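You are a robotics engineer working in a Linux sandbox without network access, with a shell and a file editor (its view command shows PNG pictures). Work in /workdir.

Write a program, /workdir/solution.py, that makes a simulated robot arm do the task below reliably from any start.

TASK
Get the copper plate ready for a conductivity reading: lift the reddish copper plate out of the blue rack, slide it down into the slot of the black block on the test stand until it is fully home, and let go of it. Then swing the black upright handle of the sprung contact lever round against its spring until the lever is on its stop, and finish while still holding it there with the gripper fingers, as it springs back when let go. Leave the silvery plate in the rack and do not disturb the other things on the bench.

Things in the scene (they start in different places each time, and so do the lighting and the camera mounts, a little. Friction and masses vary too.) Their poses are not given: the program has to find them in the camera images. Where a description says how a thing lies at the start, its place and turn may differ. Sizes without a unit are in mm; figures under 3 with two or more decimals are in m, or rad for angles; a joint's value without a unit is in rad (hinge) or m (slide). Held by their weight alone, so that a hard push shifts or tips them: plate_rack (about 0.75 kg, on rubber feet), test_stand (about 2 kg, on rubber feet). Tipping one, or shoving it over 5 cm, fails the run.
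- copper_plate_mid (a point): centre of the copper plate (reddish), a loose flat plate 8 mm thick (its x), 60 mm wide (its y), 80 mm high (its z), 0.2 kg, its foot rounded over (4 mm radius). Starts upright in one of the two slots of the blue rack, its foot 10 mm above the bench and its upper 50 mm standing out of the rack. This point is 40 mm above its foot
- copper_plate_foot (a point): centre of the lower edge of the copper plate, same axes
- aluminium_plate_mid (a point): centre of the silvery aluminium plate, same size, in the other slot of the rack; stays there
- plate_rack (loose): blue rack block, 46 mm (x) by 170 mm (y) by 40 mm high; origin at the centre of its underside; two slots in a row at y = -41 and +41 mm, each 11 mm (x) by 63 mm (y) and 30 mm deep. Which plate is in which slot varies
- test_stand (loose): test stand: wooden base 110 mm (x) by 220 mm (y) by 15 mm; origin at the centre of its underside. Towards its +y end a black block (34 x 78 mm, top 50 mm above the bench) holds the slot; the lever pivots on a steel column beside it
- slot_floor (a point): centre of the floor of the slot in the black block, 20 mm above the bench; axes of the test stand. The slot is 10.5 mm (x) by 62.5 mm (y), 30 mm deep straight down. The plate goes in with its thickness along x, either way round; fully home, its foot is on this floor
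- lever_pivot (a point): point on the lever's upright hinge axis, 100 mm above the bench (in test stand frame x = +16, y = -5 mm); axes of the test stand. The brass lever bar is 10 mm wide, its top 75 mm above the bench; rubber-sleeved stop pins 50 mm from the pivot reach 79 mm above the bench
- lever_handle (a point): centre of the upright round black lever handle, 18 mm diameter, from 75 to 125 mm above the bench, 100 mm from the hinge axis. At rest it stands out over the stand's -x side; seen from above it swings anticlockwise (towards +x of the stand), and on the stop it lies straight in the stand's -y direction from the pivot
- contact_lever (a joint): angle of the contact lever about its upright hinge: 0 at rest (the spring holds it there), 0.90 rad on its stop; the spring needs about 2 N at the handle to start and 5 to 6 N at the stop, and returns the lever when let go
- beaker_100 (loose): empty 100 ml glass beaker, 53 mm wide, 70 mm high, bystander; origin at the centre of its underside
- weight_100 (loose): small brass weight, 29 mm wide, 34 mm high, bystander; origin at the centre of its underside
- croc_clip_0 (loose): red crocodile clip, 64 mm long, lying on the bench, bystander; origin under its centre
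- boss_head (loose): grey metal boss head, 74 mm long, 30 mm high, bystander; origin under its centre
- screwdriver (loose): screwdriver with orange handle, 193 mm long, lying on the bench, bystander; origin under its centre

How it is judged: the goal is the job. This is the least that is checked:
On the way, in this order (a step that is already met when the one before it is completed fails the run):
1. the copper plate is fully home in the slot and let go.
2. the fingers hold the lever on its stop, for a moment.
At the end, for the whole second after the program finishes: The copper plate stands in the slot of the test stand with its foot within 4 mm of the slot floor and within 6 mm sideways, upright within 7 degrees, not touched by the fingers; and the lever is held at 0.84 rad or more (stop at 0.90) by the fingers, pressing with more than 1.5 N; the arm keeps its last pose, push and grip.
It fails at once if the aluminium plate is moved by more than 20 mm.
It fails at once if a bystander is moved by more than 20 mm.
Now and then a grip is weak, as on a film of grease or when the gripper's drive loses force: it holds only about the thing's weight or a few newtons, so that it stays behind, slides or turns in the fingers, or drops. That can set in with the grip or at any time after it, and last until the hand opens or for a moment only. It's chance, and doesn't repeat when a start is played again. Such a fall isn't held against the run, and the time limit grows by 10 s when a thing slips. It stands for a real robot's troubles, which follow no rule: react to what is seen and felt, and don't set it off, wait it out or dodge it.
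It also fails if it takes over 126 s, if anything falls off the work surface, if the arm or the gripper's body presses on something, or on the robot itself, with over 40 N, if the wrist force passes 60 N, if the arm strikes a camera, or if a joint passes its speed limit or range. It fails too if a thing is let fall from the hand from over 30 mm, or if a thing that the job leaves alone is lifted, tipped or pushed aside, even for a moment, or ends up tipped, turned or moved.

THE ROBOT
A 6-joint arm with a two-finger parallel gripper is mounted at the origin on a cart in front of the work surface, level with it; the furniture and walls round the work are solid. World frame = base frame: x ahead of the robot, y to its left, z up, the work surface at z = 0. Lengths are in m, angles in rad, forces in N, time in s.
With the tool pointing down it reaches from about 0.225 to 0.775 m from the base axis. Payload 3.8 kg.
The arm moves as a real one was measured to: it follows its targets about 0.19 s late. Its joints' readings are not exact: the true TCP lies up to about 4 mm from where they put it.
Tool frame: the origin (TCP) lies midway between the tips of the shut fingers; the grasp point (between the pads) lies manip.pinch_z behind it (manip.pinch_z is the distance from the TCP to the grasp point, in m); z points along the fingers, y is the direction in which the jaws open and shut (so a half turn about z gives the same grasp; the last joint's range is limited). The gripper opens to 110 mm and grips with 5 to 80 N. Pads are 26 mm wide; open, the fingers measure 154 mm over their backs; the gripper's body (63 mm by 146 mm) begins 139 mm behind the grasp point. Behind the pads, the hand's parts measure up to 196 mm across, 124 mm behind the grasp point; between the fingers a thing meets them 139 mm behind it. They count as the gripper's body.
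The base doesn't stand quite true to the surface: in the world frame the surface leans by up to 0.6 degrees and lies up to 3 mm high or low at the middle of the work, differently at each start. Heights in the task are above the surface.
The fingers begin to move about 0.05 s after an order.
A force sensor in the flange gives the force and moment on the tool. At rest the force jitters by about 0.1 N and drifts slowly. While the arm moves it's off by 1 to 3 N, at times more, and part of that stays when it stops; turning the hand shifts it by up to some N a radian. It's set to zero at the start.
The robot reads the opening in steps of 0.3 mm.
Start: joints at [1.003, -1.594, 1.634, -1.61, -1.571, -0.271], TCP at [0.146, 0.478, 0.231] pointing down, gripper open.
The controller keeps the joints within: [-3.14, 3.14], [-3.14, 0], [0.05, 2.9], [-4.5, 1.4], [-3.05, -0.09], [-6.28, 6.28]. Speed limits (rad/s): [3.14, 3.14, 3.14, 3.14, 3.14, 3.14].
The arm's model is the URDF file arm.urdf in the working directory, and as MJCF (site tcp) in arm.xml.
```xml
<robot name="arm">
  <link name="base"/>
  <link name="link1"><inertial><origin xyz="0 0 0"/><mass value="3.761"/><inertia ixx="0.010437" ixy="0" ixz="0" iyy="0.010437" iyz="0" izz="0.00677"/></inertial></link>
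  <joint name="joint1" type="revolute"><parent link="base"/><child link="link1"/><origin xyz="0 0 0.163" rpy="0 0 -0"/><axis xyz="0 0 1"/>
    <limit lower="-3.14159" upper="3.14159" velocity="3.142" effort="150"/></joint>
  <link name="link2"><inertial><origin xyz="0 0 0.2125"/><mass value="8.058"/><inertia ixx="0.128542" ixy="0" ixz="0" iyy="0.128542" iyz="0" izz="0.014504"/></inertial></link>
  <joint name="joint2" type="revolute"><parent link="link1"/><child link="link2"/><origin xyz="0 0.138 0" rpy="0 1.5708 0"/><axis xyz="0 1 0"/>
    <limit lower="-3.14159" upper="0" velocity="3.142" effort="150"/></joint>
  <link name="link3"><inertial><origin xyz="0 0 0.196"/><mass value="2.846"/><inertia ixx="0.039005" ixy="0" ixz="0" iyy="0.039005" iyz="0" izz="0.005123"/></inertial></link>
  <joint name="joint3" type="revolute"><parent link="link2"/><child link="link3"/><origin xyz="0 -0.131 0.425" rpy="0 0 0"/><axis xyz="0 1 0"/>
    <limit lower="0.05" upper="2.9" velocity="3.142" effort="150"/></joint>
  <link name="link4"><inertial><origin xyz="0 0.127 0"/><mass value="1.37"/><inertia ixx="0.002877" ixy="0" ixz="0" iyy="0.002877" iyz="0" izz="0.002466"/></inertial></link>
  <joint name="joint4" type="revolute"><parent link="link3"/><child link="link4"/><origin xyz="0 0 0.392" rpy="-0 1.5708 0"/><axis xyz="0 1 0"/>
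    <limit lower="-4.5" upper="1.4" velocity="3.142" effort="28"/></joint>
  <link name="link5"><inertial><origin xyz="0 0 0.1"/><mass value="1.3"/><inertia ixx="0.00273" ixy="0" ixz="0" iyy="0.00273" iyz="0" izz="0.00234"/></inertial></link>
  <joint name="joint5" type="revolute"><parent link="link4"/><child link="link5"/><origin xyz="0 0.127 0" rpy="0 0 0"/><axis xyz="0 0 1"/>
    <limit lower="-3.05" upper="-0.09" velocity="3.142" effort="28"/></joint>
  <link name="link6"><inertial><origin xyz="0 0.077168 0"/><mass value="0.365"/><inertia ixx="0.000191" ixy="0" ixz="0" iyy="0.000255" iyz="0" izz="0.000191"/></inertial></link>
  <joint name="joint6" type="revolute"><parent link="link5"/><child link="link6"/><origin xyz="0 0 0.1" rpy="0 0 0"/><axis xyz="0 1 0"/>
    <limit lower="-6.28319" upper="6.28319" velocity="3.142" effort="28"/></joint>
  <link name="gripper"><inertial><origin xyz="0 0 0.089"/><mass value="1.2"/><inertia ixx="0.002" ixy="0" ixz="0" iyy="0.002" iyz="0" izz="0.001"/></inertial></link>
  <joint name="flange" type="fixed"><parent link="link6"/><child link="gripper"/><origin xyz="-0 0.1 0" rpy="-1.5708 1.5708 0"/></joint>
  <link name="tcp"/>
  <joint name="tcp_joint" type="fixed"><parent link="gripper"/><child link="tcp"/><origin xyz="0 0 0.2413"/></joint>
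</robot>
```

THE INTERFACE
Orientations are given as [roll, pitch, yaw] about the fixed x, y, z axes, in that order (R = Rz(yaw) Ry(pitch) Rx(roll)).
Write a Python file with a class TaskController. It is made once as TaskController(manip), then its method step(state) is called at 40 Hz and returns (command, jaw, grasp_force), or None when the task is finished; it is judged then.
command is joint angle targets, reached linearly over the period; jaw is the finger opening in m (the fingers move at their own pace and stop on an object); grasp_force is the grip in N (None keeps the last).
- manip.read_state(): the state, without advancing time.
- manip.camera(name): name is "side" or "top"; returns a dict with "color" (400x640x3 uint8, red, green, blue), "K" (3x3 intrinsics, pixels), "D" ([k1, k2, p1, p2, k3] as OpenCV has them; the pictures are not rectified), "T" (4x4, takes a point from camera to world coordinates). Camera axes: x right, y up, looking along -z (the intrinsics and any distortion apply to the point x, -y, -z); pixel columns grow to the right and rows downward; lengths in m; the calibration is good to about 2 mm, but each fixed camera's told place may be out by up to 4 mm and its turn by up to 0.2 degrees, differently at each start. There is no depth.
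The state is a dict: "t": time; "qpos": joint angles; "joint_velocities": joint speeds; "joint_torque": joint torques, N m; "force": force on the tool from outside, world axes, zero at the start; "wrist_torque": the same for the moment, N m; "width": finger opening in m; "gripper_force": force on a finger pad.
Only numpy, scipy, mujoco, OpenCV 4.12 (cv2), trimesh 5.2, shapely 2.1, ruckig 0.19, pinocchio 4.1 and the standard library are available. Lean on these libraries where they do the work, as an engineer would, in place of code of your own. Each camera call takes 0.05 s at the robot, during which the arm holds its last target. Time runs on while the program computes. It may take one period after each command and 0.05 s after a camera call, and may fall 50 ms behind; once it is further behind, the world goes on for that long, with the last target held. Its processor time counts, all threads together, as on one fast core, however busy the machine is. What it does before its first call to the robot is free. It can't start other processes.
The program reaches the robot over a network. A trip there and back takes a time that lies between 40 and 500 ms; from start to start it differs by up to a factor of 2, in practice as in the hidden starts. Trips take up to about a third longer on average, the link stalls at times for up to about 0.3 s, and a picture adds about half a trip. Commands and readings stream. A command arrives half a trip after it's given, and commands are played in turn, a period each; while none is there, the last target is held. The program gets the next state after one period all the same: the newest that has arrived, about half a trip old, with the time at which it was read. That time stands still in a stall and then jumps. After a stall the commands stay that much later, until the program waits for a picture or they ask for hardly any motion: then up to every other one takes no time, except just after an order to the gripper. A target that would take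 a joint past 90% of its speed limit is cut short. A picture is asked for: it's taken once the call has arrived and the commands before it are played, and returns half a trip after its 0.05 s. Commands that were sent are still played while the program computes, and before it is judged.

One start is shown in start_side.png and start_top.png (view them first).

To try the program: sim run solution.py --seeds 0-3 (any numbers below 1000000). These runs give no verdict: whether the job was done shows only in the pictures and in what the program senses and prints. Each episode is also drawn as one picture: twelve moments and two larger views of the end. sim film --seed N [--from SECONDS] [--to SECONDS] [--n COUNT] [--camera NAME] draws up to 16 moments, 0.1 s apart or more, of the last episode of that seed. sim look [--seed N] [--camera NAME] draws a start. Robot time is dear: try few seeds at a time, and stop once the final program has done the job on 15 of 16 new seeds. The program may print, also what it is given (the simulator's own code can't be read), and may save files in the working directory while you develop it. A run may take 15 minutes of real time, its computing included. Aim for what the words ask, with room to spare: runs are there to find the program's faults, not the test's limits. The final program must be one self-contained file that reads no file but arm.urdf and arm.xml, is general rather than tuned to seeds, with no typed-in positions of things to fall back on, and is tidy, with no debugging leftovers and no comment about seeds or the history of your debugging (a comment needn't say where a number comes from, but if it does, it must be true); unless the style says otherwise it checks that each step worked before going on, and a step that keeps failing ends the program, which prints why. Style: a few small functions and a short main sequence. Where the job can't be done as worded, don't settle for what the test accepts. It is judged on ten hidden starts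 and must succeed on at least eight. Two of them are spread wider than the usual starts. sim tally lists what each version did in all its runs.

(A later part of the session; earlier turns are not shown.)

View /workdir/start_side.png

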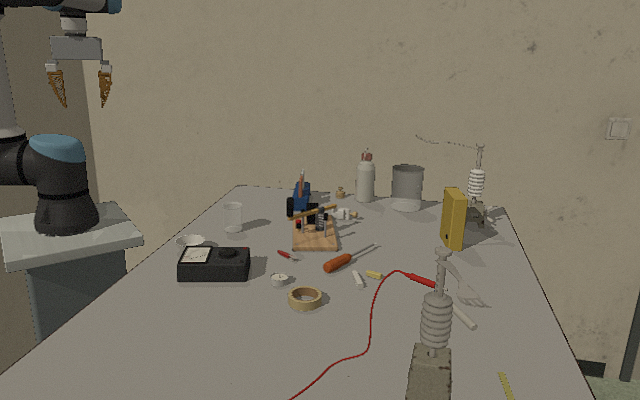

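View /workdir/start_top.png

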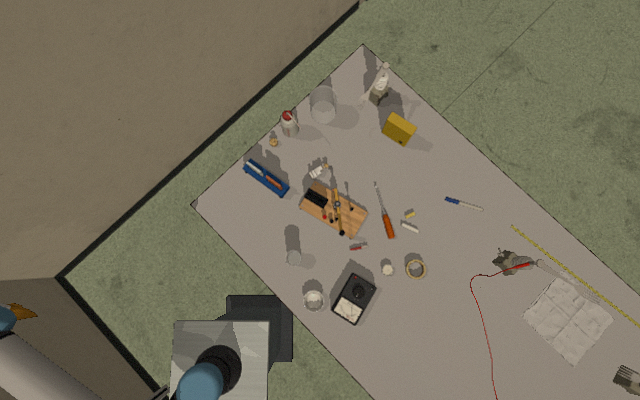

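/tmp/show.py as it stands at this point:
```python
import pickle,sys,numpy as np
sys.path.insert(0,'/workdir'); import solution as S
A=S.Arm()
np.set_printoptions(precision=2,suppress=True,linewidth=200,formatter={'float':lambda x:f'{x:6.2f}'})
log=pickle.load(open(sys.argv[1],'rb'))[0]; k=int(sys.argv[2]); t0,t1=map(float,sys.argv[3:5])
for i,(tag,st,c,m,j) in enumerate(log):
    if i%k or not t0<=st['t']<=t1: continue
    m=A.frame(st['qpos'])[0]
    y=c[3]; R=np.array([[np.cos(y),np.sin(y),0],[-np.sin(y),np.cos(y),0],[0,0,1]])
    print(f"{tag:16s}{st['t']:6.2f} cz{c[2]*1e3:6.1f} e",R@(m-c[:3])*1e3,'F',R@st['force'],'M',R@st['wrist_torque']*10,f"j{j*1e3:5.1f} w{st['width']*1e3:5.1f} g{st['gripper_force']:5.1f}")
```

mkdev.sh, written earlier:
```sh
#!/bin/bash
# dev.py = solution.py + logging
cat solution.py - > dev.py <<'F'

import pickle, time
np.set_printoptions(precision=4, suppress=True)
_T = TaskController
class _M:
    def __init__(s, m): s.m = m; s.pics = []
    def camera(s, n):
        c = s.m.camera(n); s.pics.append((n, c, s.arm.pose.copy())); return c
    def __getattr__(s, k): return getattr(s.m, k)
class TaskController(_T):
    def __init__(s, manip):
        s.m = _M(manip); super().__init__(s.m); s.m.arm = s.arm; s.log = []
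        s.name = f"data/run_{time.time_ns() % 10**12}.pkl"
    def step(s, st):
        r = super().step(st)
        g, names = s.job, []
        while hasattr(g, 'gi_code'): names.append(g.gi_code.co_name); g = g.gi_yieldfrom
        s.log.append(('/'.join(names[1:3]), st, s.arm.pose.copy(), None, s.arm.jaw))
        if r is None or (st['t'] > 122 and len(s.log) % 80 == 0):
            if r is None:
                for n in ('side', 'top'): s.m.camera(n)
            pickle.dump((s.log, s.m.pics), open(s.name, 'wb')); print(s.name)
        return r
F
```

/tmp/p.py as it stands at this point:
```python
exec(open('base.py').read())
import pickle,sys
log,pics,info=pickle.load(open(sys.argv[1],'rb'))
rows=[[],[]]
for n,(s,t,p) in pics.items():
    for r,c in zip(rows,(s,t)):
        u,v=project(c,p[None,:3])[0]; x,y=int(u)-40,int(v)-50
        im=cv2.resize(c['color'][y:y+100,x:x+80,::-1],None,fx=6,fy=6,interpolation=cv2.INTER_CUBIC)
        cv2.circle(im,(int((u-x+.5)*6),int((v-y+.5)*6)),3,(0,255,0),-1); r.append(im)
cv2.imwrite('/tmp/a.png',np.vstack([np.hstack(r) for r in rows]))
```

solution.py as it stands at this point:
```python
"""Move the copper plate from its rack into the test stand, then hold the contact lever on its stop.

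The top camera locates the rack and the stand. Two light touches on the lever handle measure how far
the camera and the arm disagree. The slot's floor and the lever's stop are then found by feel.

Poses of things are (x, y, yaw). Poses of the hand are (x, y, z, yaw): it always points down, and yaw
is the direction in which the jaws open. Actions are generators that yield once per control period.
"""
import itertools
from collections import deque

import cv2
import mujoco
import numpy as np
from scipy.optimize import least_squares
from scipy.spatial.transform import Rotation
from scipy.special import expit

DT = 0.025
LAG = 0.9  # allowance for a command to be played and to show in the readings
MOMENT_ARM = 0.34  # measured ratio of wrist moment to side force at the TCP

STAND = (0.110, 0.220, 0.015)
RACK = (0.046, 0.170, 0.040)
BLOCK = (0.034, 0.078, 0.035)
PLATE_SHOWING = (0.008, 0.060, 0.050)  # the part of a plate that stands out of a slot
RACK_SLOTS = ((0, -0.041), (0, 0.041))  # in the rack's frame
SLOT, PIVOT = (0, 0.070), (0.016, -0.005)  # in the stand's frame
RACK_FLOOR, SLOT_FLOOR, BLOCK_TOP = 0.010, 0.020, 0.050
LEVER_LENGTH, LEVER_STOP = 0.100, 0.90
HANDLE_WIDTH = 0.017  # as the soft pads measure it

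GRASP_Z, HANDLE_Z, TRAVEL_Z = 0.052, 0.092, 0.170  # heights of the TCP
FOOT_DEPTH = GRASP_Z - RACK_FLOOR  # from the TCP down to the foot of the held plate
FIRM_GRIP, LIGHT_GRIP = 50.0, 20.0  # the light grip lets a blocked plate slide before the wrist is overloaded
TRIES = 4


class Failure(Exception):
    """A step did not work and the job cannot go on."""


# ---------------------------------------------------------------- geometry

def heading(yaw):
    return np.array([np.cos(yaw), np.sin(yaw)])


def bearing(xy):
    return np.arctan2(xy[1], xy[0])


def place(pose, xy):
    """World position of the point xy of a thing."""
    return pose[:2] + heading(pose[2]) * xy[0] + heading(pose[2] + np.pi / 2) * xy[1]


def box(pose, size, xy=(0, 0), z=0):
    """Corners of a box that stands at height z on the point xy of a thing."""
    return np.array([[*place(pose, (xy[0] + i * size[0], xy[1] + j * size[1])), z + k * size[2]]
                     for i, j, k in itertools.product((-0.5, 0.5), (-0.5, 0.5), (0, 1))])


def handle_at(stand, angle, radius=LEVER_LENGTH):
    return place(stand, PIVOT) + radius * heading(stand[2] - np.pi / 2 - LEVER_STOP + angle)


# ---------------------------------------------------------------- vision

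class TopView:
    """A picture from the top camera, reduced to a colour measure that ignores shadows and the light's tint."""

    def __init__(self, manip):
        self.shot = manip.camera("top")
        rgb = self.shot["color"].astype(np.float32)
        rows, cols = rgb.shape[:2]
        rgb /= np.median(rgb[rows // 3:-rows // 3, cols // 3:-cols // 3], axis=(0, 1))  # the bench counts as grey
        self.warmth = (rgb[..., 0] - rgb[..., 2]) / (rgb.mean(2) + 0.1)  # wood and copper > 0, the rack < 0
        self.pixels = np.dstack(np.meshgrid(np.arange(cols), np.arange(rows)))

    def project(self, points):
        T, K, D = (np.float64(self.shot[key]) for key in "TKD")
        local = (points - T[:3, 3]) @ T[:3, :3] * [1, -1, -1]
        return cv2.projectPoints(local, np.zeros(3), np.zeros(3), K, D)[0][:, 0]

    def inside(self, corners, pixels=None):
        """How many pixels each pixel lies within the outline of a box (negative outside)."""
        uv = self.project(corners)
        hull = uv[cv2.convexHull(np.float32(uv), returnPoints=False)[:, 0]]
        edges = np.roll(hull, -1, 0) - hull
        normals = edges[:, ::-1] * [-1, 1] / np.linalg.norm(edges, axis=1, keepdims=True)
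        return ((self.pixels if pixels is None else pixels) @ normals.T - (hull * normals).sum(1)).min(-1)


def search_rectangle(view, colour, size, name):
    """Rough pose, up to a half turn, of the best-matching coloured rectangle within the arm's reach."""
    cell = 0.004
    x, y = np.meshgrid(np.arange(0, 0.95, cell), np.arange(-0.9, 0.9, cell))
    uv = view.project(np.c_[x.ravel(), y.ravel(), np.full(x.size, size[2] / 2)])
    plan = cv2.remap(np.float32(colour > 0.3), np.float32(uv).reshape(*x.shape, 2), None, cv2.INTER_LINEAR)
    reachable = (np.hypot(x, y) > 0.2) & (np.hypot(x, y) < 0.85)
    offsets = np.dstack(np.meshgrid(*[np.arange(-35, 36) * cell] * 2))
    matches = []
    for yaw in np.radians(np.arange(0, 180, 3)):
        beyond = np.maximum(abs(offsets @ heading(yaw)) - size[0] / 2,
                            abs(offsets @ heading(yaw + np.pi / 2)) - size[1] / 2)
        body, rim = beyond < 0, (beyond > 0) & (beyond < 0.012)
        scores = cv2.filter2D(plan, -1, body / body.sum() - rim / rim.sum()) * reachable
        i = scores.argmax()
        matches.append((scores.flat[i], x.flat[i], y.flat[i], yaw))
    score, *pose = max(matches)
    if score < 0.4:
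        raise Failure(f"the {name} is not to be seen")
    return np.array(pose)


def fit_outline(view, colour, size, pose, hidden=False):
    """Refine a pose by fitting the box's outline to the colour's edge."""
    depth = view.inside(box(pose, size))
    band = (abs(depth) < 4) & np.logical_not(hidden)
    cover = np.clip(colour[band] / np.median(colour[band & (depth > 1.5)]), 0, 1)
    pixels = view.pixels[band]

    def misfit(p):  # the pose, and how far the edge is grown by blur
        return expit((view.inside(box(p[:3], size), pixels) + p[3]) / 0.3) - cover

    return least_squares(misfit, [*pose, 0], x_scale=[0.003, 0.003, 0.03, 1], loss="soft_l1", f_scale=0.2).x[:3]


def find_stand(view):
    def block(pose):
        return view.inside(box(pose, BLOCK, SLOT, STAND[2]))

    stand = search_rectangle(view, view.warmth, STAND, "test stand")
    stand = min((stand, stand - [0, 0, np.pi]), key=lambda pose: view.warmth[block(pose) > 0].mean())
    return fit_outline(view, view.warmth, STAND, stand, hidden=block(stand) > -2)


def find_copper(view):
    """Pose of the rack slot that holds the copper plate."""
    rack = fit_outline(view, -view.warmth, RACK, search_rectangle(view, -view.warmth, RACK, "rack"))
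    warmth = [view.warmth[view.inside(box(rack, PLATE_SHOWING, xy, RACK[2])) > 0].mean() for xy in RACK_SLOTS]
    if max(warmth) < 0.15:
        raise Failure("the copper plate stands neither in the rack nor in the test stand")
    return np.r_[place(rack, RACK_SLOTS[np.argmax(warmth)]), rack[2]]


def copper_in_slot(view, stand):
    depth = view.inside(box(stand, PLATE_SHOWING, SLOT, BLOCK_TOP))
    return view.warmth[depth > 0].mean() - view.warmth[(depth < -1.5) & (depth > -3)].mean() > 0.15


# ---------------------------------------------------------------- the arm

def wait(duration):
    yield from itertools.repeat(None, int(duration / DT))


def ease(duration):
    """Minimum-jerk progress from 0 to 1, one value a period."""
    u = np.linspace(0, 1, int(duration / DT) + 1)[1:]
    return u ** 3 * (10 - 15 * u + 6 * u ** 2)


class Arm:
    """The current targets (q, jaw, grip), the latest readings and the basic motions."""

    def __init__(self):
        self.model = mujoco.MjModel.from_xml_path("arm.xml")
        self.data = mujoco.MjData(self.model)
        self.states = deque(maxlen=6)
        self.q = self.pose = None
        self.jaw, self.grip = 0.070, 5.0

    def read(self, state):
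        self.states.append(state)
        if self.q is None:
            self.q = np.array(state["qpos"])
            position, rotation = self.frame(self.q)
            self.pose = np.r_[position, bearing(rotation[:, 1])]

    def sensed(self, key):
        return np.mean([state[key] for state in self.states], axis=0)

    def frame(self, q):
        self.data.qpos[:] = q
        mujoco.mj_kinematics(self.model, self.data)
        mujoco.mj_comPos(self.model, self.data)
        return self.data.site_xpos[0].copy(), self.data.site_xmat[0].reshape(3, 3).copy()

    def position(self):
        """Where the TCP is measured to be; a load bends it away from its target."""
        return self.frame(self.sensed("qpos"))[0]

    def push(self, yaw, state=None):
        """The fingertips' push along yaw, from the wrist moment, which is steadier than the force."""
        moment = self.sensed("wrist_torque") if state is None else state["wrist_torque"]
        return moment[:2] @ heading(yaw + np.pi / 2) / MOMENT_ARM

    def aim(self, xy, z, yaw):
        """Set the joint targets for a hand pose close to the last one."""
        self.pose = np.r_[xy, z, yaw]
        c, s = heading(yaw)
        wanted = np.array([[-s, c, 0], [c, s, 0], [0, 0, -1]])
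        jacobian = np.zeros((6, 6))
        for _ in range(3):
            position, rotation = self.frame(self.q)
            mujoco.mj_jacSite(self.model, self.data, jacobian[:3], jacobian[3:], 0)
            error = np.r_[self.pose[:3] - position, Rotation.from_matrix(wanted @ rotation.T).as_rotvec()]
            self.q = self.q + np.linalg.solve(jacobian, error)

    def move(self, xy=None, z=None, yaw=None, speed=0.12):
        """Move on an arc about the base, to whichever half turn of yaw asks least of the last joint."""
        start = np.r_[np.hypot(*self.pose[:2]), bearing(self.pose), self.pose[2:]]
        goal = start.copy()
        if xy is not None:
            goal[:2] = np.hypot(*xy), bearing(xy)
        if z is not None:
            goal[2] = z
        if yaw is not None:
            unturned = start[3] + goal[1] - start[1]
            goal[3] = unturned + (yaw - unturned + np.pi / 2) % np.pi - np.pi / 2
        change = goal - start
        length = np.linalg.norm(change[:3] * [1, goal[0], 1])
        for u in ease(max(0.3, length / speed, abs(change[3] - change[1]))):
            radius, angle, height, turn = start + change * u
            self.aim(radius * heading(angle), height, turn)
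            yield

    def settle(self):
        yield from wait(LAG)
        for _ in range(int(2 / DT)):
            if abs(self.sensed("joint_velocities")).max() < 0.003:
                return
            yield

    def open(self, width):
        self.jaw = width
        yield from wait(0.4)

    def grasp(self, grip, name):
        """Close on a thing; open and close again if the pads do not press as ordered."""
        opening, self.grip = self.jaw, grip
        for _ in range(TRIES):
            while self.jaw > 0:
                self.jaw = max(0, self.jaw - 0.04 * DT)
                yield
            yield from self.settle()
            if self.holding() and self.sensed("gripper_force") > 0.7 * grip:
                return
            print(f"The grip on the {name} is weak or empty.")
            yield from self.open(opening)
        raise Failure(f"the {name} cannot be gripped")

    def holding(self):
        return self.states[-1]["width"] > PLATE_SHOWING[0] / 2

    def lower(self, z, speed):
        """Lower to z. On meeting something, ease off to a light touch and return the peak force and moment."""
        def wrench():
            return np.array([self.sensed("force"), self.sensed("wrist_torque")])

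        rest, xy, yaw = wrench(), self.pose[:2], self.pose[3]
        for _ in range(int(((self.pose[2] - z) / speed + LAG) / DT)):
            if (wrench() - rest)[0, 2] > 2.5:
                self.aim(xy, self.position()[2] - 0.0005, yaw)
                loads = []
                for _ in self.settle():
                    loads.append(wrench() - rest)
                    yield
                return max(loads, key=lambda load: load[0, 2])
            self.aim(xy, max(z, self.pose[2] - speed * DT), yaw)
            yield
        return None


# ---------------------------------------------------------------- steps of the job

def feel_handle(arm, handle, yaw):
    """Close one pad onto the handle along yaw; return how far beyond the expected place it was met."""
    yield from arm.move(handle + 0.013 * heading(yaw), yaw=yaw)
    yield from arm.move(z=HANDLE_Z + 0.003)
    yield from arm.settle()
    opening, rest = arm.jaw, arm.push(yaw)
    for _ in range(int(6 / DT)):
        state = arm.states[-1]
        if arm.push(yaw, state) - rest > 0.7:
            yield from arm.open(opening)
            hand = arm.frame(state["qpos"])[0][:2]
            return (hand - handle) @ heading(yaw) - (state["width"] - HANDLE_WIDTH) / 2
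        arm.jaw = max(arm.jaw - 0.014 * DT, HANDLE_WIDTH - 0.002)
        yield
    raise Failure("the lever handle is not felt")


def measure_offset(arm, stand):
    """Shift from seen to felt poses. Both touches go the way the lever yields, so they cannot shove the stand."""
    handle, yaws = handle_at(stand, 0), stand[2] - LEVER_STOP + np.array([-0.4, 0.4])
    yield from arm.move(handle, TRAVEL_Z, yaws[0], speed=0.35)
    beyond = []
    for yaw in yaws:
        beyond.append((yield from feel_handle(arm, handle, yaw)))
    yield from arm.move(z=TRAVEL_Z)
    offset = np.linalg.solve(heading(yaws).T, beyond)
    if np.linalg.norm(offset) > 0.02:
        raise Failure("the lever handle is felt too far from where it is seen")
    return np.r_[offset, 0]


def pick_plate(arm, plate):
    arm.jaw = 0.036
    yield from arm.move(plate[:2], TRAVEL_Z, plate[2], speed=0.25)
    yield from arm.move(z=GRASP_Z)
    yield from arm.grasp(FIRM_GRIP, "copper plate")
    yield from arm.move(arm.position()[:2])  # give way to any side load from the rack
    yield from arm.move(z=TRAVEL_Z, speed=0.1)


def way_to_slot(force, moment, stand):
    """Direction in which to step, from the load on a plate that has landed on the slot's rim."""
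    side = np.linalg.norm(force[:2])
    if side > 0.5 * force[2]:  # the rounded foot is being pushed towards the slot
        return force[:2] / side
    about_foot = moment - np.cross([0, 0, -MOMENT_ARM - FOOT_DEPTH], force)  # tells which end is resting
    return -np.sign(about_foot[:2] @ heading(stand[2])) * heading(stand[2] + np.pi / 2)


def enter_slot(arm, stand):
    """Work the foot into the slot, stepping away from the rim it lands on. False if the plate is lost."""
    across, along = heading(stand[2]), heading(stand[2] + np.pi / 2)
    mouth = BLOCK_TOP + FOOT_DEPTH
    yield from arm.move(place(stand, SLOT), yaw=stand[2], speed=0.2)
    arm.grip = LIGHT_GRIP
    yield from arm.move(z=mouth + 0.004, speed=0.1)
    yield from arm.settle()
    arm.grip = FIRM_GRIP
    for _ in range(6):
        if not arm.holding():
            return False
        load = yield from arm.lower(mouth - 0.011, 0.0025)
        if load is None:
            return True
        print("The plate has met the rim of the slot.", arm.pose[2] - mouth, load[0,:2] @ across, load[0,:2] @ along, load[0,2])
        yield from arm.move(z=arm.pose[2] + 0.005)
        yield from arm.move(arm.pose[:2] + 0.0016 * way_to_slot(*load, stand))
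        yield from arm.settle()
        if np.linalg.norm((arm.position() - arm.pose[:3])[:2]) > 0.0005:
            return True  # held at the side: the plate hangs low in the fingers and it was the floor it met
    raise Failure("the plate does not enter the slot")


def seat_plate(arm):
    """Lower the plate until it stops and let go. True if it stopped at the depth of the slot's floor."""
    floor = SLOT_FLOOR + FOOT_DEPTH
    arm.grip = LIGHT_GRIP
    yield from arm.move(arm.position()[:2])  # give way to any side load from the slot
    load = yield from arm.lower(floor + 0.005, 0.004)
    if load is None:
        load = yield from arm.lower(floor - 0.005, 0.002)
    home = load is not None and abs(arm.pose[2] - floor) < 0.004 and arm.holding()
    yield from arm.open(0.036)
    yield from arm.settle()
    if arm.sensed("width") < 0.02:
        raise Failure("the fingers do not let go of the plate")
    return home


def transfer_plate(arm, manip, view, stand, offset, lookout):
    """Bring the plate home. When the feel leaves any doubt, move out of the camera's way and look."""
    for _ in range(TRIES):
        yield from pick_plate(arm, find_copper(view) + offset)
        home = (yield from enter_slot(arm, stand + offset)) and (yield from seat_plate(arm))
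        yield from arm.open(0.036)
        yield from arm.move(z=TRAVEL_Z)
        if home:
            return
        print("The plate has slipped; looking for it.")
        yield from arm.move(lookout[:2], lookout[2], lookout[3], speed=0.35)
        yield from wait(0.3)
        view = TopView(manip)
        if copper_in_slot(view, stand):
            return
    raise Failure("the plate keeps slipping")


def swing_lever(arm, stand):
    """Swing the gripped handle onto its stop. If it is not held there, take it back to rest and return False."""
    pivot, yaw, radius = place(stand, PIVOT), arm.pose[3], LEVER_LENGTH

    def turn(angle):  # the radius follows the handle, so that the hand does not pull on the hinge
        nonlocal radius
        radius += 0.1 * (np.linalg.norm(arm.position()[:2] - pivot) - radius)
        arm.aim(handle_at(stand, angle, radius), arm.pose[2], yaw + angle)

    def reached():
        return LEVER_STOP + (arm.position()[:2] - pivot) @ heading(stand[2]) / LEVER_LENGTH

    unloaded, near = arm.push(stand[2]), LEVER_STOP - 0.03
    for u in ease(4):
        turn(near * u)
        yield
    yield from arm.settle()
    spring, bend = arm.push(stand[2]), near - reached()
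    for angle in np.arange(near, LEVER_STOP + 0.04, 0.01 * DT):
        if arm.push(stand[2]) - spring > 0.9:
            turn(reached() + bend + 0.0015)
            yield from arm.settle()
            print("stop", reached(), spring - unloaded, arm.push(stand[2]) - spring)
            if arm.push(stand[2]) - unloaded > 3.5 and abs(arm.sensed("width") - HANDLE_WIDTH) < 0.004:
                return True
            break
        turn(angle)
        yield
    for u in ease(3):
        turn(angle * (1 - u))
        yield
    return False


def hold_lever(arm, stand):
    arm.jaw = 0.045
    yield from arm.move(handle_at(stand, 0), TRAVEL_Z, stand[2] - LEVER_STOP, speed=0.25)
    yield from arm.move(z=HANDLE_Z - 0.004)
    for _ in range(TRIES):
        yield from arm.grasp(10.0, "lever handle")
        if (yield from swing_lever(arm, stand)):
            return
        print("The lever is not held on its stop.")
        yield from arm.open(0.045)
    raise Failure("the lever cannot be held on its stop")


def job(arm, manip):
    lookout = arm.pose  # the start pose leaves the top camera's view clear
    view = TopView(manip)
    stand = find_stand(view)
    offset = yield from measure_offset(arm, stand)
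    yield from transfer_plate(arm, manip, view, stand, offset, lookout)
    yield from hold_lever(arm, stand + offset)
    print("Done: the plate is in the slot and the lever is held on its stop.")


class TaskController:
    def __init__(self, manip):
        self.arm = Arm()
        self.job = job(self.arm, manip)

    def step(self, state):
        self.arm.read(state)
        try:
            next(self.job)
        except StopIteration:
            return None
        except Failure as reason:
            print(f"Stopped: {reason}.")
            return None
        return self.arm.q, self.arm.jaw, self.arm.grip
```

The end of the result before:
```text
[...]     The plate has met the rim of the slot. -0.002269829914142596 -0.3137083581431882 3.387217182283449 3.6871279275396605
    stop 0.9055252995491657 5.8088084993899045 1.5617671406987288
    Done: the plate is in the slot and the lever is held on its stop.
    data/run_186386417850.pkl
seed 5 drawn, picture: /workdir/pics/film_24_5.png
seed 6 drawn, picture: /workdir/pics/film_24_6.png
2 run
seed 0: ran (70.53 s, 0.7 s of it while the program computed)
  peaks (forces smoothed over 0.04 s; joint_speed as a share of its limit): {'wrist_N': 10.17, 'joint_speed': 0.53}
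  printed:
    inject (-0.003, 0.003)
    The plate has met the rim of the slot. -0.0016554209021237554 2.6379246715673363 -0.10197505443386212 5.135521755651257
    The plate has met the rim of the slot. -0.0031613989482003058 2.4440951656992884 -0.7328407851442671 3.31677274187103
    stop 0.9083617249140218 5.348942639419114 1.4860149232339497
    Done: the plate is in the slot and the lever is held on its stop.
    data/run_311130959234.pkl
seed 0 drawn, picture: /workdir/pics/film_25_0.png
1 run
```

```bash
cd /workdir; python3 - <<'E'
s=open('solution.py').read()
a=s.index("def swing_lever("); b=s.index("def job(")
s=s[:a]+'''class Lever:
    """The lever, driven by the hand that has just gripped its handle at rest."""

    def __init__(self, arm, stand):
        self.arm, self.stand, self.pivot = arm, stand, place(stand, PIVOT)
        self.angle, self.radius, self.yaw = 0.0, LEVER_LENGTH, arm.pose[3]
        self.rest_push, self.rest_lift = arm.push(stand[2]), arm.sensed("force")[2]

    def push(self):
        return self.arm.push(self.stand[2]) - self.rest_push

    def reached(self):
        """The measured angle, when near the stop."""
        return LEVER_STOP + (self.arm.position()[:2] - self.pivot) @ heading(self.stand[2]) / LEVER_LENGTH

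    def aim(self, angle):
        """Follow the handle's own radius, and bear down a little so that the stand's feet do not slide."""
        arm, self.angle = self.arm, angle
        self.radius += 0.1 * (np.linalg.norm(arm.position()[:2] - self.pivot) - self.radius)
        z = arm.pose[2] + 4e-5 * DT * (arm.sensed("force")[2] - self.rest_lift - BEAR_DOWN)
        arm.aim(handle_at(self.stand, angle, self.radius), z, self.yaw + angle)

    def turn(self, angle, duration):
        start = self.angle
        for u in ease(duration):
            self.aim(start + (angle - start) * u)
            yield
        yield from self.arm.settle()


def press_onto_stop(lever):
    """Creep until the push rises above the spring's, then keep a light preload. False if the stop is not felt."""
    spring, bend = lever.push(), lever.angle - lever.reached()
    while lever.push() < spring + 0.9:
        if lever.angle > LEVER_STOP + 0.04:
            return False
        lever.aim(lever.angle + 0.01 * DT)
        yield
    touching = lever.reached() + bend
    for preload in (0.001, 0.003, 0.005, 0.007):
        yield from lever.turn(touching + preload, DT)
        print("stop", lever.reached(), spring, lever.push() - spring, lever.arm.sensed("force")[2] - lever.rest_lift, lever.arm.pose[2])
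        if lever.push() > spring + 0.5:
            return spring > 3
    return False


def hold_lever(arm, stand):
    arm.jaw = 0.045
    yield from arm.move(handle_at(stand, 0), TRAVEL_Z, stand[2] - LEVER_STOP, speed=0.25)
    for _ in range(TRIES):
        yield from arm.move(z=HANDLE_Z)
        yield from arm.grasp(LIGHT_GRIP, "lever handle")
        lever = Lever(arm, stand)
        yield from lever.turn(LEVER_STOP - 0.03, 4)
        if (yield from press_onto_stop(lever)) and abs(arm.sensed("width") - HANDLE_WIDTH) < 0.004:
            return
        print("The lever is not held on its stop.")
        yield from lever.turn(0, 3)
        yield from arm.open(0.045)
    raise Failure("the lever cannot be held on its stop")


'''+s[b:]
s=s.replace("TRIES = 4","BEAR_DOWN = 6.0  # N on the lever handle\nTRIES = 4")
s=s.replace("0.052, 0.092, 0.170","0.052, 0.090, 0.170").replace("HANDLE_Z + 0.003","HANDLE_Z + 0.005")
s=s.replace("np.linspace(0, 1, int(duration / DT) + 1)","np.linspace(0, 1, round(duration / DT) + 1)")
s=s.replace('''    home = load is not None''','''    print("floor", arm.pose[2] - floor, load)
    home = load is not None''')
s=s.replace('''    return np.r_[offset, 0]''','''    print("offset", offset)
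    return np.r_[offset, 0]''')
open('solution.py','w').write(s)
E
./mkdev.sh; sim run dev.py --seeds 5 | grep -v drawn;  sim run dev.py --seeds 10-15 | grep -v drawn
```

```text
seed 5: ran (58.51 s, 0.58 s of it while the program computed)
  peaks (forces smoothed over 0.04 s; joint_speed as a share of its limit): {'wrist_N': 11.79, 'joint_speed': 0.51}
  printed:
    offset [-0.    -0.002]
    floor -0.0001061193629225965 [[-1.4288  0.6027 10.7366]
     [ 0.327   0.5784 -0.015 ]]
    stop 0.9060240446734865 5.3317305981407035 1.416242734650229 6.190278878339974 0.08931950058416542
    Done: the plate is in the slot and the lever is held on its stop.
    data/run_477126997929.pkl
1 run
seed 10: ran (57.8 s, 0.9 s of it while the program computed)
  peaks (forces smoothed over 0.04 s; joint_speed as a share of its limit): {'wrist_N': 11.54, 'joint_speed': 0.51}
  printed:
    offset [-0.001  -0.0031]
    floor -0.0008493407108138284 [[-1.8837  1.7366  9.6003]
     [ 0.3444  0.5543  0.0096]]
    stop 0.902985961259546 4.9661028775602025 1.339544419184957 6.147574693100316 0.08945442566201747
    Done: the plate is in the slot and the lever is held on its stop.
    data/run_591996869814.pkl
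seed 11: ran (57.13 s, 0.99 s of it while the program computed)
  peaks (forces smoothed over 0.04 s; joint_speed as a share of its limit): {'wrist_N': 12.33, 'joint_speed': 0.51}
  printed:
    offset [0.0047 0.0007]
    floor 0.0009139514382031644 [[-0.4367  1.0705  3.0573]
     [ 0.2743  0.2472  0.0088]]
    stop 0.9040891590823227 5.314889483526176 0.6288158198486204 7.199479451360999 0.09006045370226493
    Done: the plate is in the slot and the lever is held on its stop.
    data/run_592054156585.pkl
seed 12: ran (60.8 s, 0.72 s of it while the program computed)
  peaks (forces smoothed over 0.04 s; joint_speed as a share of its limit): {'wrist_N': 13.26, 'joint_speed': 0.53}
  printed:
    offset [-0.0019 -0.0031]
    floor 0.0002688952510995213 [[-2.1476  1.9273 12.475 ]
     [ 0.646   0.6177 -0.006 ]]
    stop 0.9022928730907256 5.078518199907085 0.07558678884508474 7.164270141595142 0.09041788859350564
    stop 0.9031781842824649 5.078518199907085 0.7917844467346224 7.763234292848832 0.09041905286364724
    Done: the plate is in the slot and the lever is held on its stop.
    data/run_592142874778.pkl
seed 13: ran (57.43 s, 0.79 s of it while the program computed)
  peaks (forces smoothed over 0.04 s; joint_speed as a share of its limit): {'wrist_N': 12.14, 'joint_speed': 0.53}
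  printed:
    offset [-0.0023 -0.0016]
    floor 0.0030868170383998583 [[-1.0668  1.4926 11.5074]
     [ 0.4536  0.3517 -0.0094]]
    stop 0.9041598841108411 4.655295706164041 1.3039669912845957 6.35494022407582 0.0894856633425283
    Done: the plate is in the slot and the lever is held on its stop.
    data/run_592376361546.pkl
seed 14: ran (63.13 s, 0.89 s of it while the program computed)
  peaks (forces smoothed over 0.04 s; joint_speed as a share of its limit): {'wrist_N': 11.84, 'joint_speed': 0.53}
  printed:
    offset [-0.0001 -0.0052]
    The grip on the copper plate is weak or empty.
    floor 0.005525797761221224 [[-2.1945  1.6353  8.4849]
     [ 0.5067  0.9565  0.0361]]
    The plate has slipped; looking for it.
    stop 0.9037182601306983 5.349874275299236 0.6300051975010197 7.283903248389729 0.09022697592239497
    Done: the plate is in the slot and the lever is held on its stop.
    data/run_675909446966.pkl
seed 15: ran (62.7 s, 0.86 s of it while the program computed)
  peaks (forces smoothed over 0.04 s; joint_speed as a share of its limit): {'wrist_N': 11.72, 'joint_speed': 0.51}
  printed:
    offset [-0.0004 -0.0043]
    floor -0.0022610649894175827 [[-0.665   1.7886 11.1733]
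     [ 0.6426  0.5164  0.0153]]
    stop 0.9057748115435366 4.633418067719862 0.20742300929253155 5.354243782746619 0.08938078349987869
    stop 0.9067683550257046 4.633418067719862 0.956183676944117 5.61826772035672 0.08938013774366144
    Done: the plate is in the slot and the lever is held on its stop.
    data/run_676719056121.pkl
6 run
```

```bash
cd /workdir; cat > /tmp/ends.py <<'E'
import sys,glob,pickle,numpy as np,cv2
sys.path.insert(0,'/workdir'); import solution as S
np.set_printoptions(precision=1,suppress=True)
class M:
    def __init__(s,c): s.c=c
    def camera(s,n): return s.c
T=[]
for f in sys.argv[1:]:
    log,p=pickle.load(open(f,'rb')); v0=S.TopView(M(p[0][1])); v1=S.TopView(M(p[-1][1])); st=S.find_stand(v0)
    r=[S.fit_outline(v,-v.warmth,S.RACK,S.search_rectangle(v,-v.warmth,S.RACK,'r')) for v in (v0,v1)]
    weak=[(round(l[1]['t'],1),l[0]) for a,l in zip(log,log[1:]) if l[4]==0 and 3<l[1]['width']*1e3<17 and l[1]['gripper_force']<9<=a[1]['gripper_force']]
    print(f,'rack moved',(r[1]-r[0])*[1e3,1e3,57.3],'pad force drops',weak)
    side=S.TopView(M(p[-2][1])); u,v=side.project(np.array([[*st[:2],.06]]))[0].astype(int)
    a=cv2.resize(side.shot['color'][v-45:v+35,u-45:u+45,::-1],None,fx=4,fy=4,interpolation=cv2.INTER_CUBIC)
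    q=side.project(S.box(st,S.PLATE_SHOWING,S.SLOT,.05)[1::2])
    for x,y in q: cv2.circle(a,(int((x-u+45.5)*4),int((y-v+45.5)*4)),2,(0,255,0),-1)
    cv2.putText(a,f[-10:-4],(3,14),0,.5,(0,255,255)); T.append(a)
while len(T)%4: T.append(T[0]*0)
cv2.imwrite('/tmp/a.png',np.vstack([np.hstack(T[i:i+4]) for i in range(0,len(T),4)]))
E
python3 /tmp/ends.py $(ls -t data/run*|head -7); python3 /tmp/show.py data/run_675909446966.pkl 8 16 29 | cut -c1-160
```

View /tmp/a.png

```text
data/run_675909446966.pkl rack moved [-0.1  0.1  0.1] pad force drops []
data/run_676719056121.pkl rack moved [-0.1 -0.1 -0. ] pad force drops []
data/run_592142874778.pkl rack moved [0.1 0.1 0. ] pad force drops []
data/run_592376361546.pkl rack moved [0.3 0.3 0. ] pad force drops []
data/run_591996869814.pkl rack moved [-0.1  0.1 -0.2] pad force drops []
data/run_592054156585.pkl rack moved [-0.  -0.1 -0. ] pad force drops []
data/run_477126997929.pkl rack moved [ 0.  0. -0.] pad force drops []
transfer_plate/pick_plate 16.12 cz 170.0 e [-91.14 124.35  -0.04] F [  0.80   0.36  -0.55] M [  0.38   0.43   0.12] j 36.0 w 53.1 g  0.0
transfer_plate/pick_plate 16.32 cz 170.0 e [-133.18 180.56  -0.13] F [ -0.09   1.32  -0.83] M [  3.06   1.69   0.04] j 36.0 w 36.4 g  0.0
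transfer_plate/pick_plate 16.52 cz 170.0 e [-125.35 152.31   0.01] F [  0.07   0.45  -0.43] M [  1.65   1.95   0.09] j 36.0 w 36.1 g  0.0
transfer_plate/pick_plate 16.73 cz 168.0 e [-75.63  76.63   2.44] F [ -0.44  -1.73  -0.14] M [ -2.84  -0.84   0.04] j 36.0 w 36.1 g  0.0
transfer_plate/pick_plate 16.93 cz 145.2 e [-27.65  24.13  25.18] F [  1.17  -0.80   1.98] M [ -2.41  -1.71   0.17] j 36.0 w 36.1 g  0.0
transfer_plate/pick_plate 17.13 cz 102.5 e [ -4.31   3.43  67.62] F [  0.54   0.59   0.30] M [ -1.04  -1.05  -0.05] j 36.0 w 36.1 g  0.0
transfer_plate/pick_plate 17.32 cz  65.0 e [ -0.79   0.41  99.90] F [  0.78  -0.23   0.20] M [ -0.12  -0.01   0.08] j 36.0 w 36.1 g  0.0
transfer_plate/pick_plate 17.52 cz  52.1 e [ -0.56  -0.06  89.02] F [  0.81   0.05   0.81] M [ -0.13   0.22   0.04] j 36.0 w 36.1 g  0.0
transfer_plate/pick_plate 17.73 cz  52.0 e [ -0.60  -0.09  47.49] F [  1.14  -1.94  -0.42] M [ -0.01   0.26   0.00] j 30.0 w 36.1 g  0.0
transfer_plate/pick_plate 17.93 cz  52.0 e [ -0.15  -0.02  15.24] F [  0.60   0.06  -0.07] M [ -0.03   0.21   0.04] j 22.0 w 36.1 g  0.0
transfer_plate/pick_plate 18.12 cz  52.0 e [  0.03   0.01   2.55] F [ -0.67  -0.48  -0.42] M [ -0.02   0.05  -0.08] j 14.0 w 33.5 g  0.0
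transfer_plate/pick_plate 18.32 cz  52.0 e [  0.03   0.01   0.29] F [  0.28  -0.01  -0.09] M [ -0.10   0.16   0.07] j  6.0 w 25.6 g  0.0
transfer_plate/pick_plate 18.53 cz  52.0 e [  0.01  -0.01   0.03] F [ -0.02  -0.16  -0.01] M [ -0.06   0.13   0.05] j  0.0 w 17.4 g  0.0
transfer_plate/pick_plate 18.72 cz  52.0 e [ -0.01   0.00   0.01] F [  0.20   0.19  -0.10] M [ -0.04   0.05  -0.01] j  0.0 w 10.2 g  0.0
transfer_plate/pick_plate 18.93 cz  52.0 e [ -0.23   0.02   0.06] F [ -2.02  -0.40  -1.76] M [ -0.68   8.03  -0.48] j  0.0 w  5.9 g 50.0
transfer_plate/pick_plate 19.12 cz  52.0 e [ -0.24   0.04   0.06] F [ -1.29   0.28  -0.52] M [  0.37   4.90  -0.24] j  0.0 w  6.6 g 27.7
transfer_plate/pick_plate 19.32 cz  52.0 e [ -0.16   0.04   0.06] F [ -1.49  -0.16  -0.58] M [  0.38   5.19  -0.29] j  0.0 w  7.5 g 11.5
transfer_plate/pick_plate 19.52 cz  52.0 e [ -0.17   0.03   0.05] F [ -1.32  -0.02  -0.51] M [  0.38   5.18  -0.25] j 36.0 w  7.5 g 11.5
transfer_plate/pick_plate 19.73 cz  52.0 e [ -0.17   0.03   0.06] F [ -1.02   0.17  -0.44] M [  0.52   3.86  -0.33] j 36.0 w  5.9 g 50.6
transfer_plate/pick_plate 19.93 cz  52.0 e [ -0.02   0.01   0.01] F [  0.06  -0.32  -0.03] M [ -0.05   0.09  -0.01] j 30.0 w 28.2 g  0.0
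transfer_plate/pick_plate 20.12 cz  52.0 e [  0.01  -0.01  -0.01] F [  0.03   0.00  -0.23] M [ -0.02   0.16   0.03] j 22.0 w 35.8 g  0.0
transfer_plate/pick_plate 20.33 cz  52.0 e [ -0.00  -0.01  -0.00] F [  0.06  -0.06   0.21] M [ -0.06   0.10  -0.03] j 14.0 w 33.1 g  0.0
transfer_plate/pick_plate 20.53 cz  52.0 e [ -0.01  -0.02   0.00] F [ -0.12   0.10  -0.11] M [ -0.06   0.13   0.07] j  6.0 w 25.6 g  0.0
transfer_plate/pick_plate 20.73 cz  52.0 e [  0.01  -0.01  -0.00] F [  0.20  -0.34  -0.17] M [ -0.12   0.15  -0.07] j  0.0 w 18.0 g  0.0
transfer_plate/pick_plate 20.93 cz  52.0 e [  0.01   0.01  -0.01] F [  0.12  -0.06   0.07] M [  0.04   0.09   0.06] j  0.0 w  9.8 g  0.0
transfer_plate/pick_plate 21.12 cz  52.0 e [ -0.13  -0.00   0.04] F [ -1.04  -0.40  -0.67] M [ -0.74   4.41  -0.31] j  0.0 w  5.9 g 50.0
transfer_plate/pick_plate 21.32 cz  52.0 e [ -0.13   0.01   0.03] F [ -1.30  -0.38  -0.79] M [ -0.74   4.71  -0.37] j  0.0 w  5.9 g 50.0
transfer_plate/pick_plate 21.51 cz  52.0 e [ -0.12  -0.01   0.03] F [ -1.25  -0.28  -0.69] M [ -0.68   4.65  -0.38] j  0.0 w  5.9 g 50.0
transfer_plate/pick_plate 21.73 cz  52.0 e [ -0.08   0.00   0.03] F [ -1.14  -0.18  -0.47] M [ -0.61   4.48  -0.31] j  0.0 w  5.9 g 50.0
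transfer_plate/pick_plate 21.90 cz  52.1 e [ -0.01   0.00  -0.04] F [ -1.06  -0.36  -0.56] M [ -0.71   4.52  -0.27] j  0.0 w  5.9 g 50.0
transfer_plate/pick_plate 22.13 cz  60.0 e [  0.00  -0.00  -8.02] F [ -1.13  -0.20  -0.53] M [ -0.72   4.43  -0.40] j  0.0 w  5.9 g 50.0
transfer_plate/pick_plate 22.32 cz  86.0 e [ -0.07   0.01 -34.00] F [ -1.01  -0.24  -0.29] M [ -0.39   3.47  -0.38] j  0.0 w  5.9 g 50.0
transfer_plate/pick_plate 22.52 cz 122.7 e [ -0.02   0.04 -69.40] F [ -1.51  -0.36  -1.60] M [ -0.05   4.81  -0.29] j  0.0 w  7.2 g 12.8
transfer_plate/pick_plate 22.73 cz 154.2 e [  0.08   0.08 -89.17] F [ -1.40  -0.52  -4.09] M [  0.19   4.01  -0.04] j  0.0 w  5.6 g 50.0
transfer_plate/pick_plate 22.93 cz 168.8 e [ -0.09  -0.01 -76.88] F [ -0.36  -0.25  -3.08] M [ -0.00   0.14  -0.05] j  0.0 w  5.6 g 50.0
transfer_plate/enter_slot 23.13 cz 170.0 e [  0.24  -0.21 -43.99] F [  1.84  -1.63  -2.01] M [  0.04   0.27   0.09] j  0.0 w  5.6 g 50.0
transfer_plate/enter_slot 23.32 cz 170.0 e [ 21.59  -5.95 -17.13] F [  0.00   1.26  -1.11] M [  0.07   0.17   0.04] j  0.0 w  5.6 g 50.0
transfer_plate/enter_slot 23.52 cz 170.0 e [ 74.32 -30.36  -3.30] F [ -0.17   0.04  -1.30] M [  0.08  -0.02   0.00] j  0.0 w  5.6 g 50.0
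transfer_plate/enter_slot 23.73 cz 170.0 e [123.43 -72.30  -0.51] F [  1.08   0.10  -2.05] M [ -0.92  -1.98  -0.08] j  0.0 w  5.6 g 50.0
transfer_plate/enter_slot 23.93 cz 170.0 e [124.06 -91.33   0.21] F [  1.54  -1.32  -1.12] M [ -1.48  -2.23  -0.01] j  0.0 w  5.6 g 50.0
transfer_plate/enter_slot 24.12 cz 169.8 e [ 84.30 -69.38   0.75] F [  0.63  -0.47  -3.61] M [ -0.96  -0.49   0.18] j  0.0 w  5.6 g 50.0
transfer_plate/enter_slot 24.33 cz 154.5 e [ 32.20 -29.56  15.91] F [ -0.30   1.43  -1.22] M [  1.24   2.28   0.03] j  0.0 w  5.6 g 50.0
transfer_plate/enter_slot 24.50 cz 119.5 e [  9.00  -8.47  50.36] F [ -0.30  -0.34  -1.75] M [  2.02   1.80   0.09] j  0.0 w  6.6 g 19.3
transfer_plate/enter_slot 24.73 cz  97.4 e [  0.81  -0.75  70.40] F [  0.65  -0.05  -1.08] M [  0.49   0.41   0.14] j  0.0 w  6.9 g 20.0
transfer_plate/enter_slot 24.93 cz  96.0 e [ -0.15  -0.04  54.68] F [ -0.60  -0.67  -0.55] M [  0.02   0.38   0.01] j  0.0 w  6.9 g 20.0
transfer_plate/enter_slot 25.12 cz  96.0 e [ -0.11   0.01  23.26] F [ -0.40  -0.22  -1.93] M [ -0.07   0.17   0.10] j  0.0 w  6.9 g 20.0
transfer_plate/enter_slot 25.32 cz  96.0 e [  0.23  -0.03   4.04] F [ -0.39  -0.25  -2.56] M [  0.01   0.16   0.06] j  0.0 w  6.9 g 20.0
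transfer_plate/enter_slot 25.52 cz  96.0 e [  0.13  -0.02   0.35] F [  0.27  -0.20  -2.12] M [  0.05   0.13  -0.10] j  0.0 w  6.9 g 20.0
transfer_plate/enter_slot 25.73 cz  96.0 e [  0.09  -0.01  -0.09] F [  0.21  -0.11  -1.57] M [  0.11   0.82   0.06] j  0.0 w  6.9 g 20.0
transfer_plate/enter_slot 25.93 cz  95.6 e [  0.06  -0.00   0.30] F [  0.18  -0.04  -1.56] M [  0.04   0.86  -0.04] j  0.0 w  6.9 g 20.0
transfer_plate/enter_slot 26.12 cz  95.1 e [  0.07  -0.02   0.81] F [  0.07  -0.19  -1.42] M [  0.07   0.90  -0.04] j  0.0 w  6.9 g 20.0
transfer_plate/enter_slot 26.33 cz  94.6 e [  0.06  -0.02   1.22] F [ -0.17   0.03  -1.62] M [  0.09   1.20  -0.12] j  0.0 w  5.6 g 50.0
transfer_plate/enter_slot 26.52 cz  94.1 e [  0.00  -0.01   1.39] F [ -0.49  -0.01  -1.17] M [  0.05   2.57  -0.07] j  0.0 w  5.6 g 50.0
transfer_plate/enter_slot 26.73 cz  93.6 e [ -0.10  -0.00   1.47] F [ -1.05   0.18  -1.07] M [ -0.09   4.47  -0.15] j  0.0 w  5.6 g 50.0
transfer_plate/enter_slot 26.92 cz  93.1 e [ -0.15   0.01   1.50] F [ -1.04   0.23  -0.73] M [ -0.09   6.06  -0.27] j  0.0 w  5.6 g 50.0
transfer_plate/enter_slot 27.13 cz  92.6 e [ -0.16  -0.01   1.45] F [ -1.36   0.01  -1.09] M [  0.06   6.69  -0.40] j  0.0 w  5.6 g 50.0
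transfer_plate/enter_slot 27.32 cz  92.1 e [ -0.19   0.01   1.48] F [ -2.30  -0.26  -1.28] M [  0.01   7.27  -0.42] j  0.0 w  5.6 g 50.0
transfer_plate/enter_slot 27.51 cz  91.6 e [ -0.19   0.02   1.52] F [ -2.43  -0.44  -1.28] M [ -0.06   7.44  -0.40] j  0.0 w  5.6 g 50.0
transfer_plate/enter_slot 27.71 cz  91.1 e [ -0.20   0.01   1.52] F [ -2.24   0.05  -1.22] M [ -0.06   7.56  -0.43] j  0.0 w  5.6 g 50.0
transfer_plate/enter_slot 27.93 cz  90.6 e [ -0.21   0.02   1.49] F [ -1.77   0.22  -1.10] M [  0.05   7.66  -0.55] j  0.0 w  5.6 g 50.0
transfer_plate/enter_slot 28.13 cz  90.1 e [ -0.21   0.01   1.46] F [ -1.76   0.32  -1.36] M [ -0.01   7.75  -0.41] j  0.0 w  5.6 g 50.0
transfer_plate/enter_slot 28.32 cz  89.6 e [ -0.21  -0.01   1.49] F [ -1.82  -0.04  -0.70] M [ -0.02   7.96  -0.46] j  0.0 w  5.6 g 50.0
transfer_plate/enter_slot 28.52 cz  89.1 e [ -0.23  -0.00   1.52] F [ -1.99  -0.26  -1.00] M [  0.12   7.87  -0.34] j  0.0 w  5.6 g 50.0
transfer_plate/enter_slot 28.73 cz  88.6 e [ -0.22   0.01   1.51] F [ -2.19  -0.28  -1.30] M [ -0.01   8.02  -0.68] j  0.0 w  5.6 g 50.0
transfer_plate/enter_slot 28.93 cz  88.1 e [ -0.22   0.01   1.50] F [ -2.26  -0.05  -1.52] M [ -0.04   8.10  -0.41] j  0.0 w  5.6 g 50.0
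```

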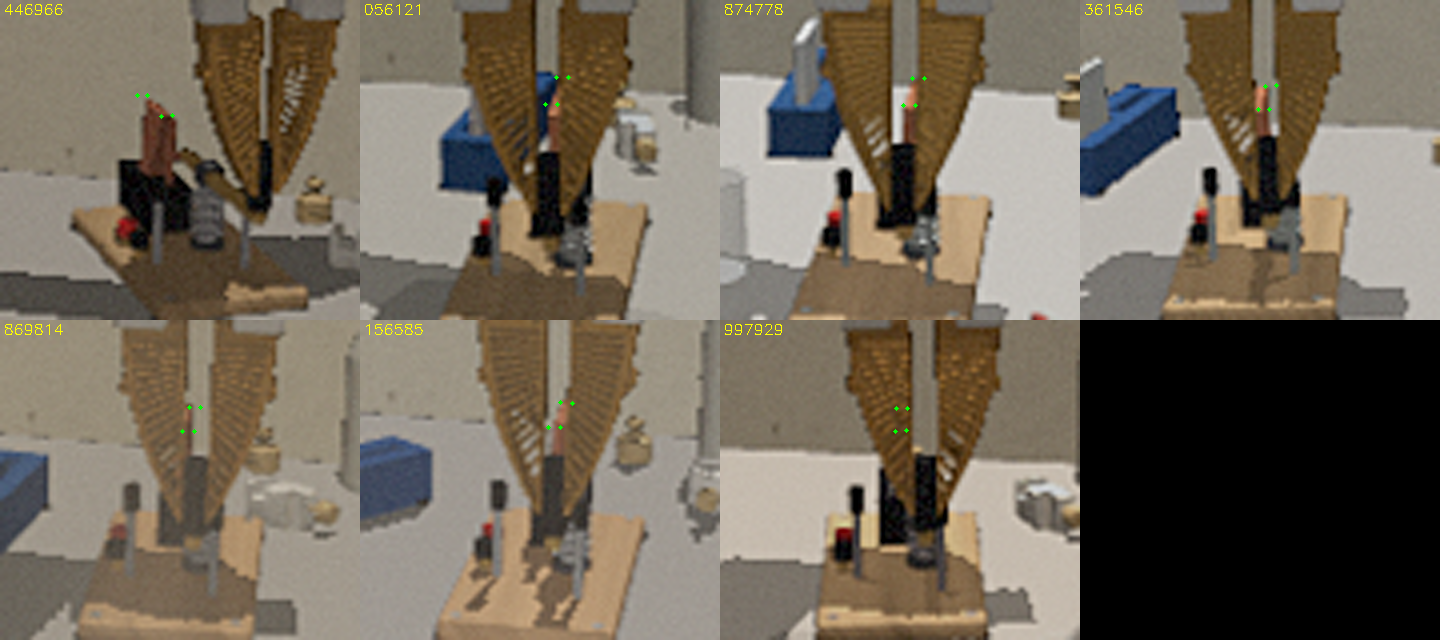

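```bash
cd /workdir; python3 - <<'E'
import re
s=open('solution.py').read()
s=re.sub(r'\n +print\("(stop|floor|offset)".*','',s)
s=re.sub(r'(print\("The plate has met the rim of the slot\.").*',r'\1)',s)
s=s.replace("LAG = 0.9","LAG = 1.0")
a=s.index("def feel_handle("); b=s.index("def measure_offset(")
s=s[:a]+'''def feel_handle(arm, handle, yaw):
    """Close one pad onto the handle along yaw; return how far beyond the expected place it was met."""
    yield from arm.move(handle + 0.013 * heading(yaw), yaw=yaw)
    yield from arm.move(z=HANDLE_Z + 0.005)
    opening = arm.jaw
    for _ in range(TRIES):
        yield from arm.settle()
        rest = arm.push(yaw)
        while arm.jaw > 0 and arm.push(yaw, arm.states[-1]) - rest < 0.7:
            arm.jaw = max(0, arm.jaw - 0.014 * DT)
            yield
        touched, before, state = arm.jaw > 0, arm.states[-2], arm.states[-1]
        yield from arm.open(opening)
        if touched and state["t"] - before["t"] < 0.08:  # a gap in the readings would hide the first touch
            hand = arm.frame(state["qpos"])[0][:2]
            return (hand - handle) @ heading(yaw) - (state["width"] - HANDLE_WIDTH) / 2
    raise Failure("the lever handle is not felt")


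'''+s[b:]
s=s.replace('''            yield from self.settle()
            if self.holding() and self.sensed("gripper_force") > 0.7 * grip:
                return
''','''            for _ in range(2):
                yield from self.settle()
                if self.holding() and self.sensed("gripper_force") > 0.7 * grip:
                    return
''')
s=s.replace("colour > 0.3","colour > 0.23")
s=s.replace("SLOT, PIVOT = (0, 0.070), (0.016, -0.005)  # in the stand's frame","SLOT, PIVOT = (0, 0.070), (0.016, -0.005)  # in the stand's frame; the slot's place was measured in pictures")
open('solution.py','w').write(s)
E
cat > /tmp/vt2.py <<'E'
import sys,glob,pickle,numpy as np
sys.path.insert(0,'/workdir'); import solution as S
np.set_printoptions(precision=1,suppress=True)
class M:
    def __init__(s,c): s.c=c
    def camera(s,n): return s.c
rng=np.random.default_rng(0); seen=set()
for f in sorted(glob.glob('data/run*')):
    log,p=pickle.load(open(f,'rb')); c=p[0][1]; k=tuple(c['T'][:3,3].round(4))
    if k in seen: continue
    seen.add(k)
    i=next(i for i,l in enumerate(log) if l[4]==.036 and i>300); j=next(j for j in range(i,len(log)) if log[j][1]['width']<.064 and log[j-1][1]['width']>=.064)
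    v=S.TopView(M(c)); a=np.r_[S.find_stand(v),S.find_copper(v)]; out=[]
    for g in (lambda x:.7*x+45, lambda x:.4*x+rng.normal(0,2,x.shape), lambda x:1.5*x*[1.1,1,.85]):
        v=S.TopView(M({**c,'color':np.clip(g(c['color'].astype(float)),0,255).astype(np.uint8)}))
        try: d=(np.r_[S.find_stand(v),S.find_copper(v)]-a)*[1e3,1e3,57,1e3,1e3,57]; out.append(abs(d).max().round(1))
        except S.Failure as e: out.append(str(e))
    print(f,'jaw delay',(j-i)*.025,(a*[1e3,1e3,57,1e3,1e3,57]),out)
E
python3 /tmp/vt2.py
./mkdev.sh; cat dev.py - > inj.py <<'E'
_grasp = Arm.grasp; _n = []
def grasp(self, grip, name):
    yield from _grasp(self, grip, name)
    if not _n:   # emulate a plate that stays behind: let go, rise, shut on nothing
        _n.append(1); yield from self.open(.02); yield from self.move(z=.12); self.jaw = 0
Arm.grasp = grasp
_press = press_onto_stop; _m = []
def press_onto_stop(lever):
    ok = yield from _press(lever); _m.append(1)
    return ok and len(_m) > 1
E
sim run inj.py --seeds 16
```

```text
data/run_186386417850.pkl jaw delay 0.65 [ 442.6 -348.6  -29.9  448.4 -142.1  110. ] [np.float64(0.3), np.float64(0.1), np.float64(0.0)]
data/run_186393288858.pkl jaw delay 0.6000000000000001 [ 566.8 -306.2  -33.2  414.5 -158.9  132.9] [np.float64(0.2), np.float64(0.1), np.float64(0.0)]
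data/run_311130959234.pkl jaw delay 0.6000000000000001 [ 518.2 -426.6  -42.3  543.4 -130.6  133. ] [np.float64(0.2), np.float64(0.1), np.float64(0.0)]
data/run_497586892923.pkl jaw delay 0.625 [ 490.3 -352.9  -22.8  560.2 -137.6  140. ] [np.float64(0.4), np.float64(0.1), np.float64(0.1)]
data/run_497799629464.pkl jaw delay 0.5750000000000001 [ 463.4 -435.7  -39.7  552.  -132.5  124.1] [np.float64(0.5), np.float64(0.0), np.float64(0.2)]
data/run_497856413226.pkl jaw delay 0.5 [ 469.2 -393.4  -10.3  563.9 -104.6  144.4] [np.float64(0.2), np.float64(0.1), np.float64(0.0)]
data/run_591996869814.pkl jaw delay 0.5 [ 562.6 -327.1  -37.7  523.5 -152.7  132.4] [np.float64(0.2), np.float64(0.0), np.float64(0.0)]
data/run_592054156585.pkl jaw delay 0.5750000000000001 [ 533.6 -374.5  -41.7  508.4 -173.8   98.7] [np.float64(0.3), np.float64(0.1), np.float64(0.2)]
data/run_592142874778.pkl jaw delay 0.6000000000000001 [ 475.5 -362.4  -36.8  604.2  -35.4  140.3] [np.float64(0.4), np.float64(0.3), np.float64(0.0)]
data/run_592376361546.pkl jaw delay 0.5750000000000001 [ 482.4 -279.   -33.9  532.2   22.4  130. ] [np.float64(0.3), np.float64(0.1), np.float64(0.0)]
data/run_675909446966.pkl jaw delay 0.47500000000000003 [ 611.6 -212.9  -13.1  500.3   -1.6  153.3] [np.float64(0.2), np.float64(0.1), np.float64(0.0)]
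data/run_676719056121.pkl jaw delay 0.625 [ 520.7 -418.   -41.2  660.  -165.9  131.6] [np.float64(0.1), np.float64(0.1), np.float64(0.0)]
data/run_678454257801.pkl jaw delay 0.65 [ 538.3 -404.8  -40.2  632.2 -139.9  121.1] [np.float64(0.2), np.float64(0.1), np.float64(0.1)]
data/run_949852579130.pkl jaw delay 0.65 [ 532.4 -397.9  -35.   607.8 -132.   137.1] [np.float64(0.3), np.float64(0.1), np.float64(0.0)]
seed 16: ran (90.49 s, 1.03 s of it while the program computed)
  peaks (forces smoothed over 0.04 s; joint_speed as a share of its limit): {'wrist_N': 12.87, 'joint_speed': 0.52}
  printed:
    The plate has slipped; looking for it.
    The lever is not held on its stop.
    Done: the plate is in the slot and the lever is held on its stop.
    data/run_952173674678.pkl
seed 16 drawn, picture: /workdir/pics/film_33_16.png
1 run
```

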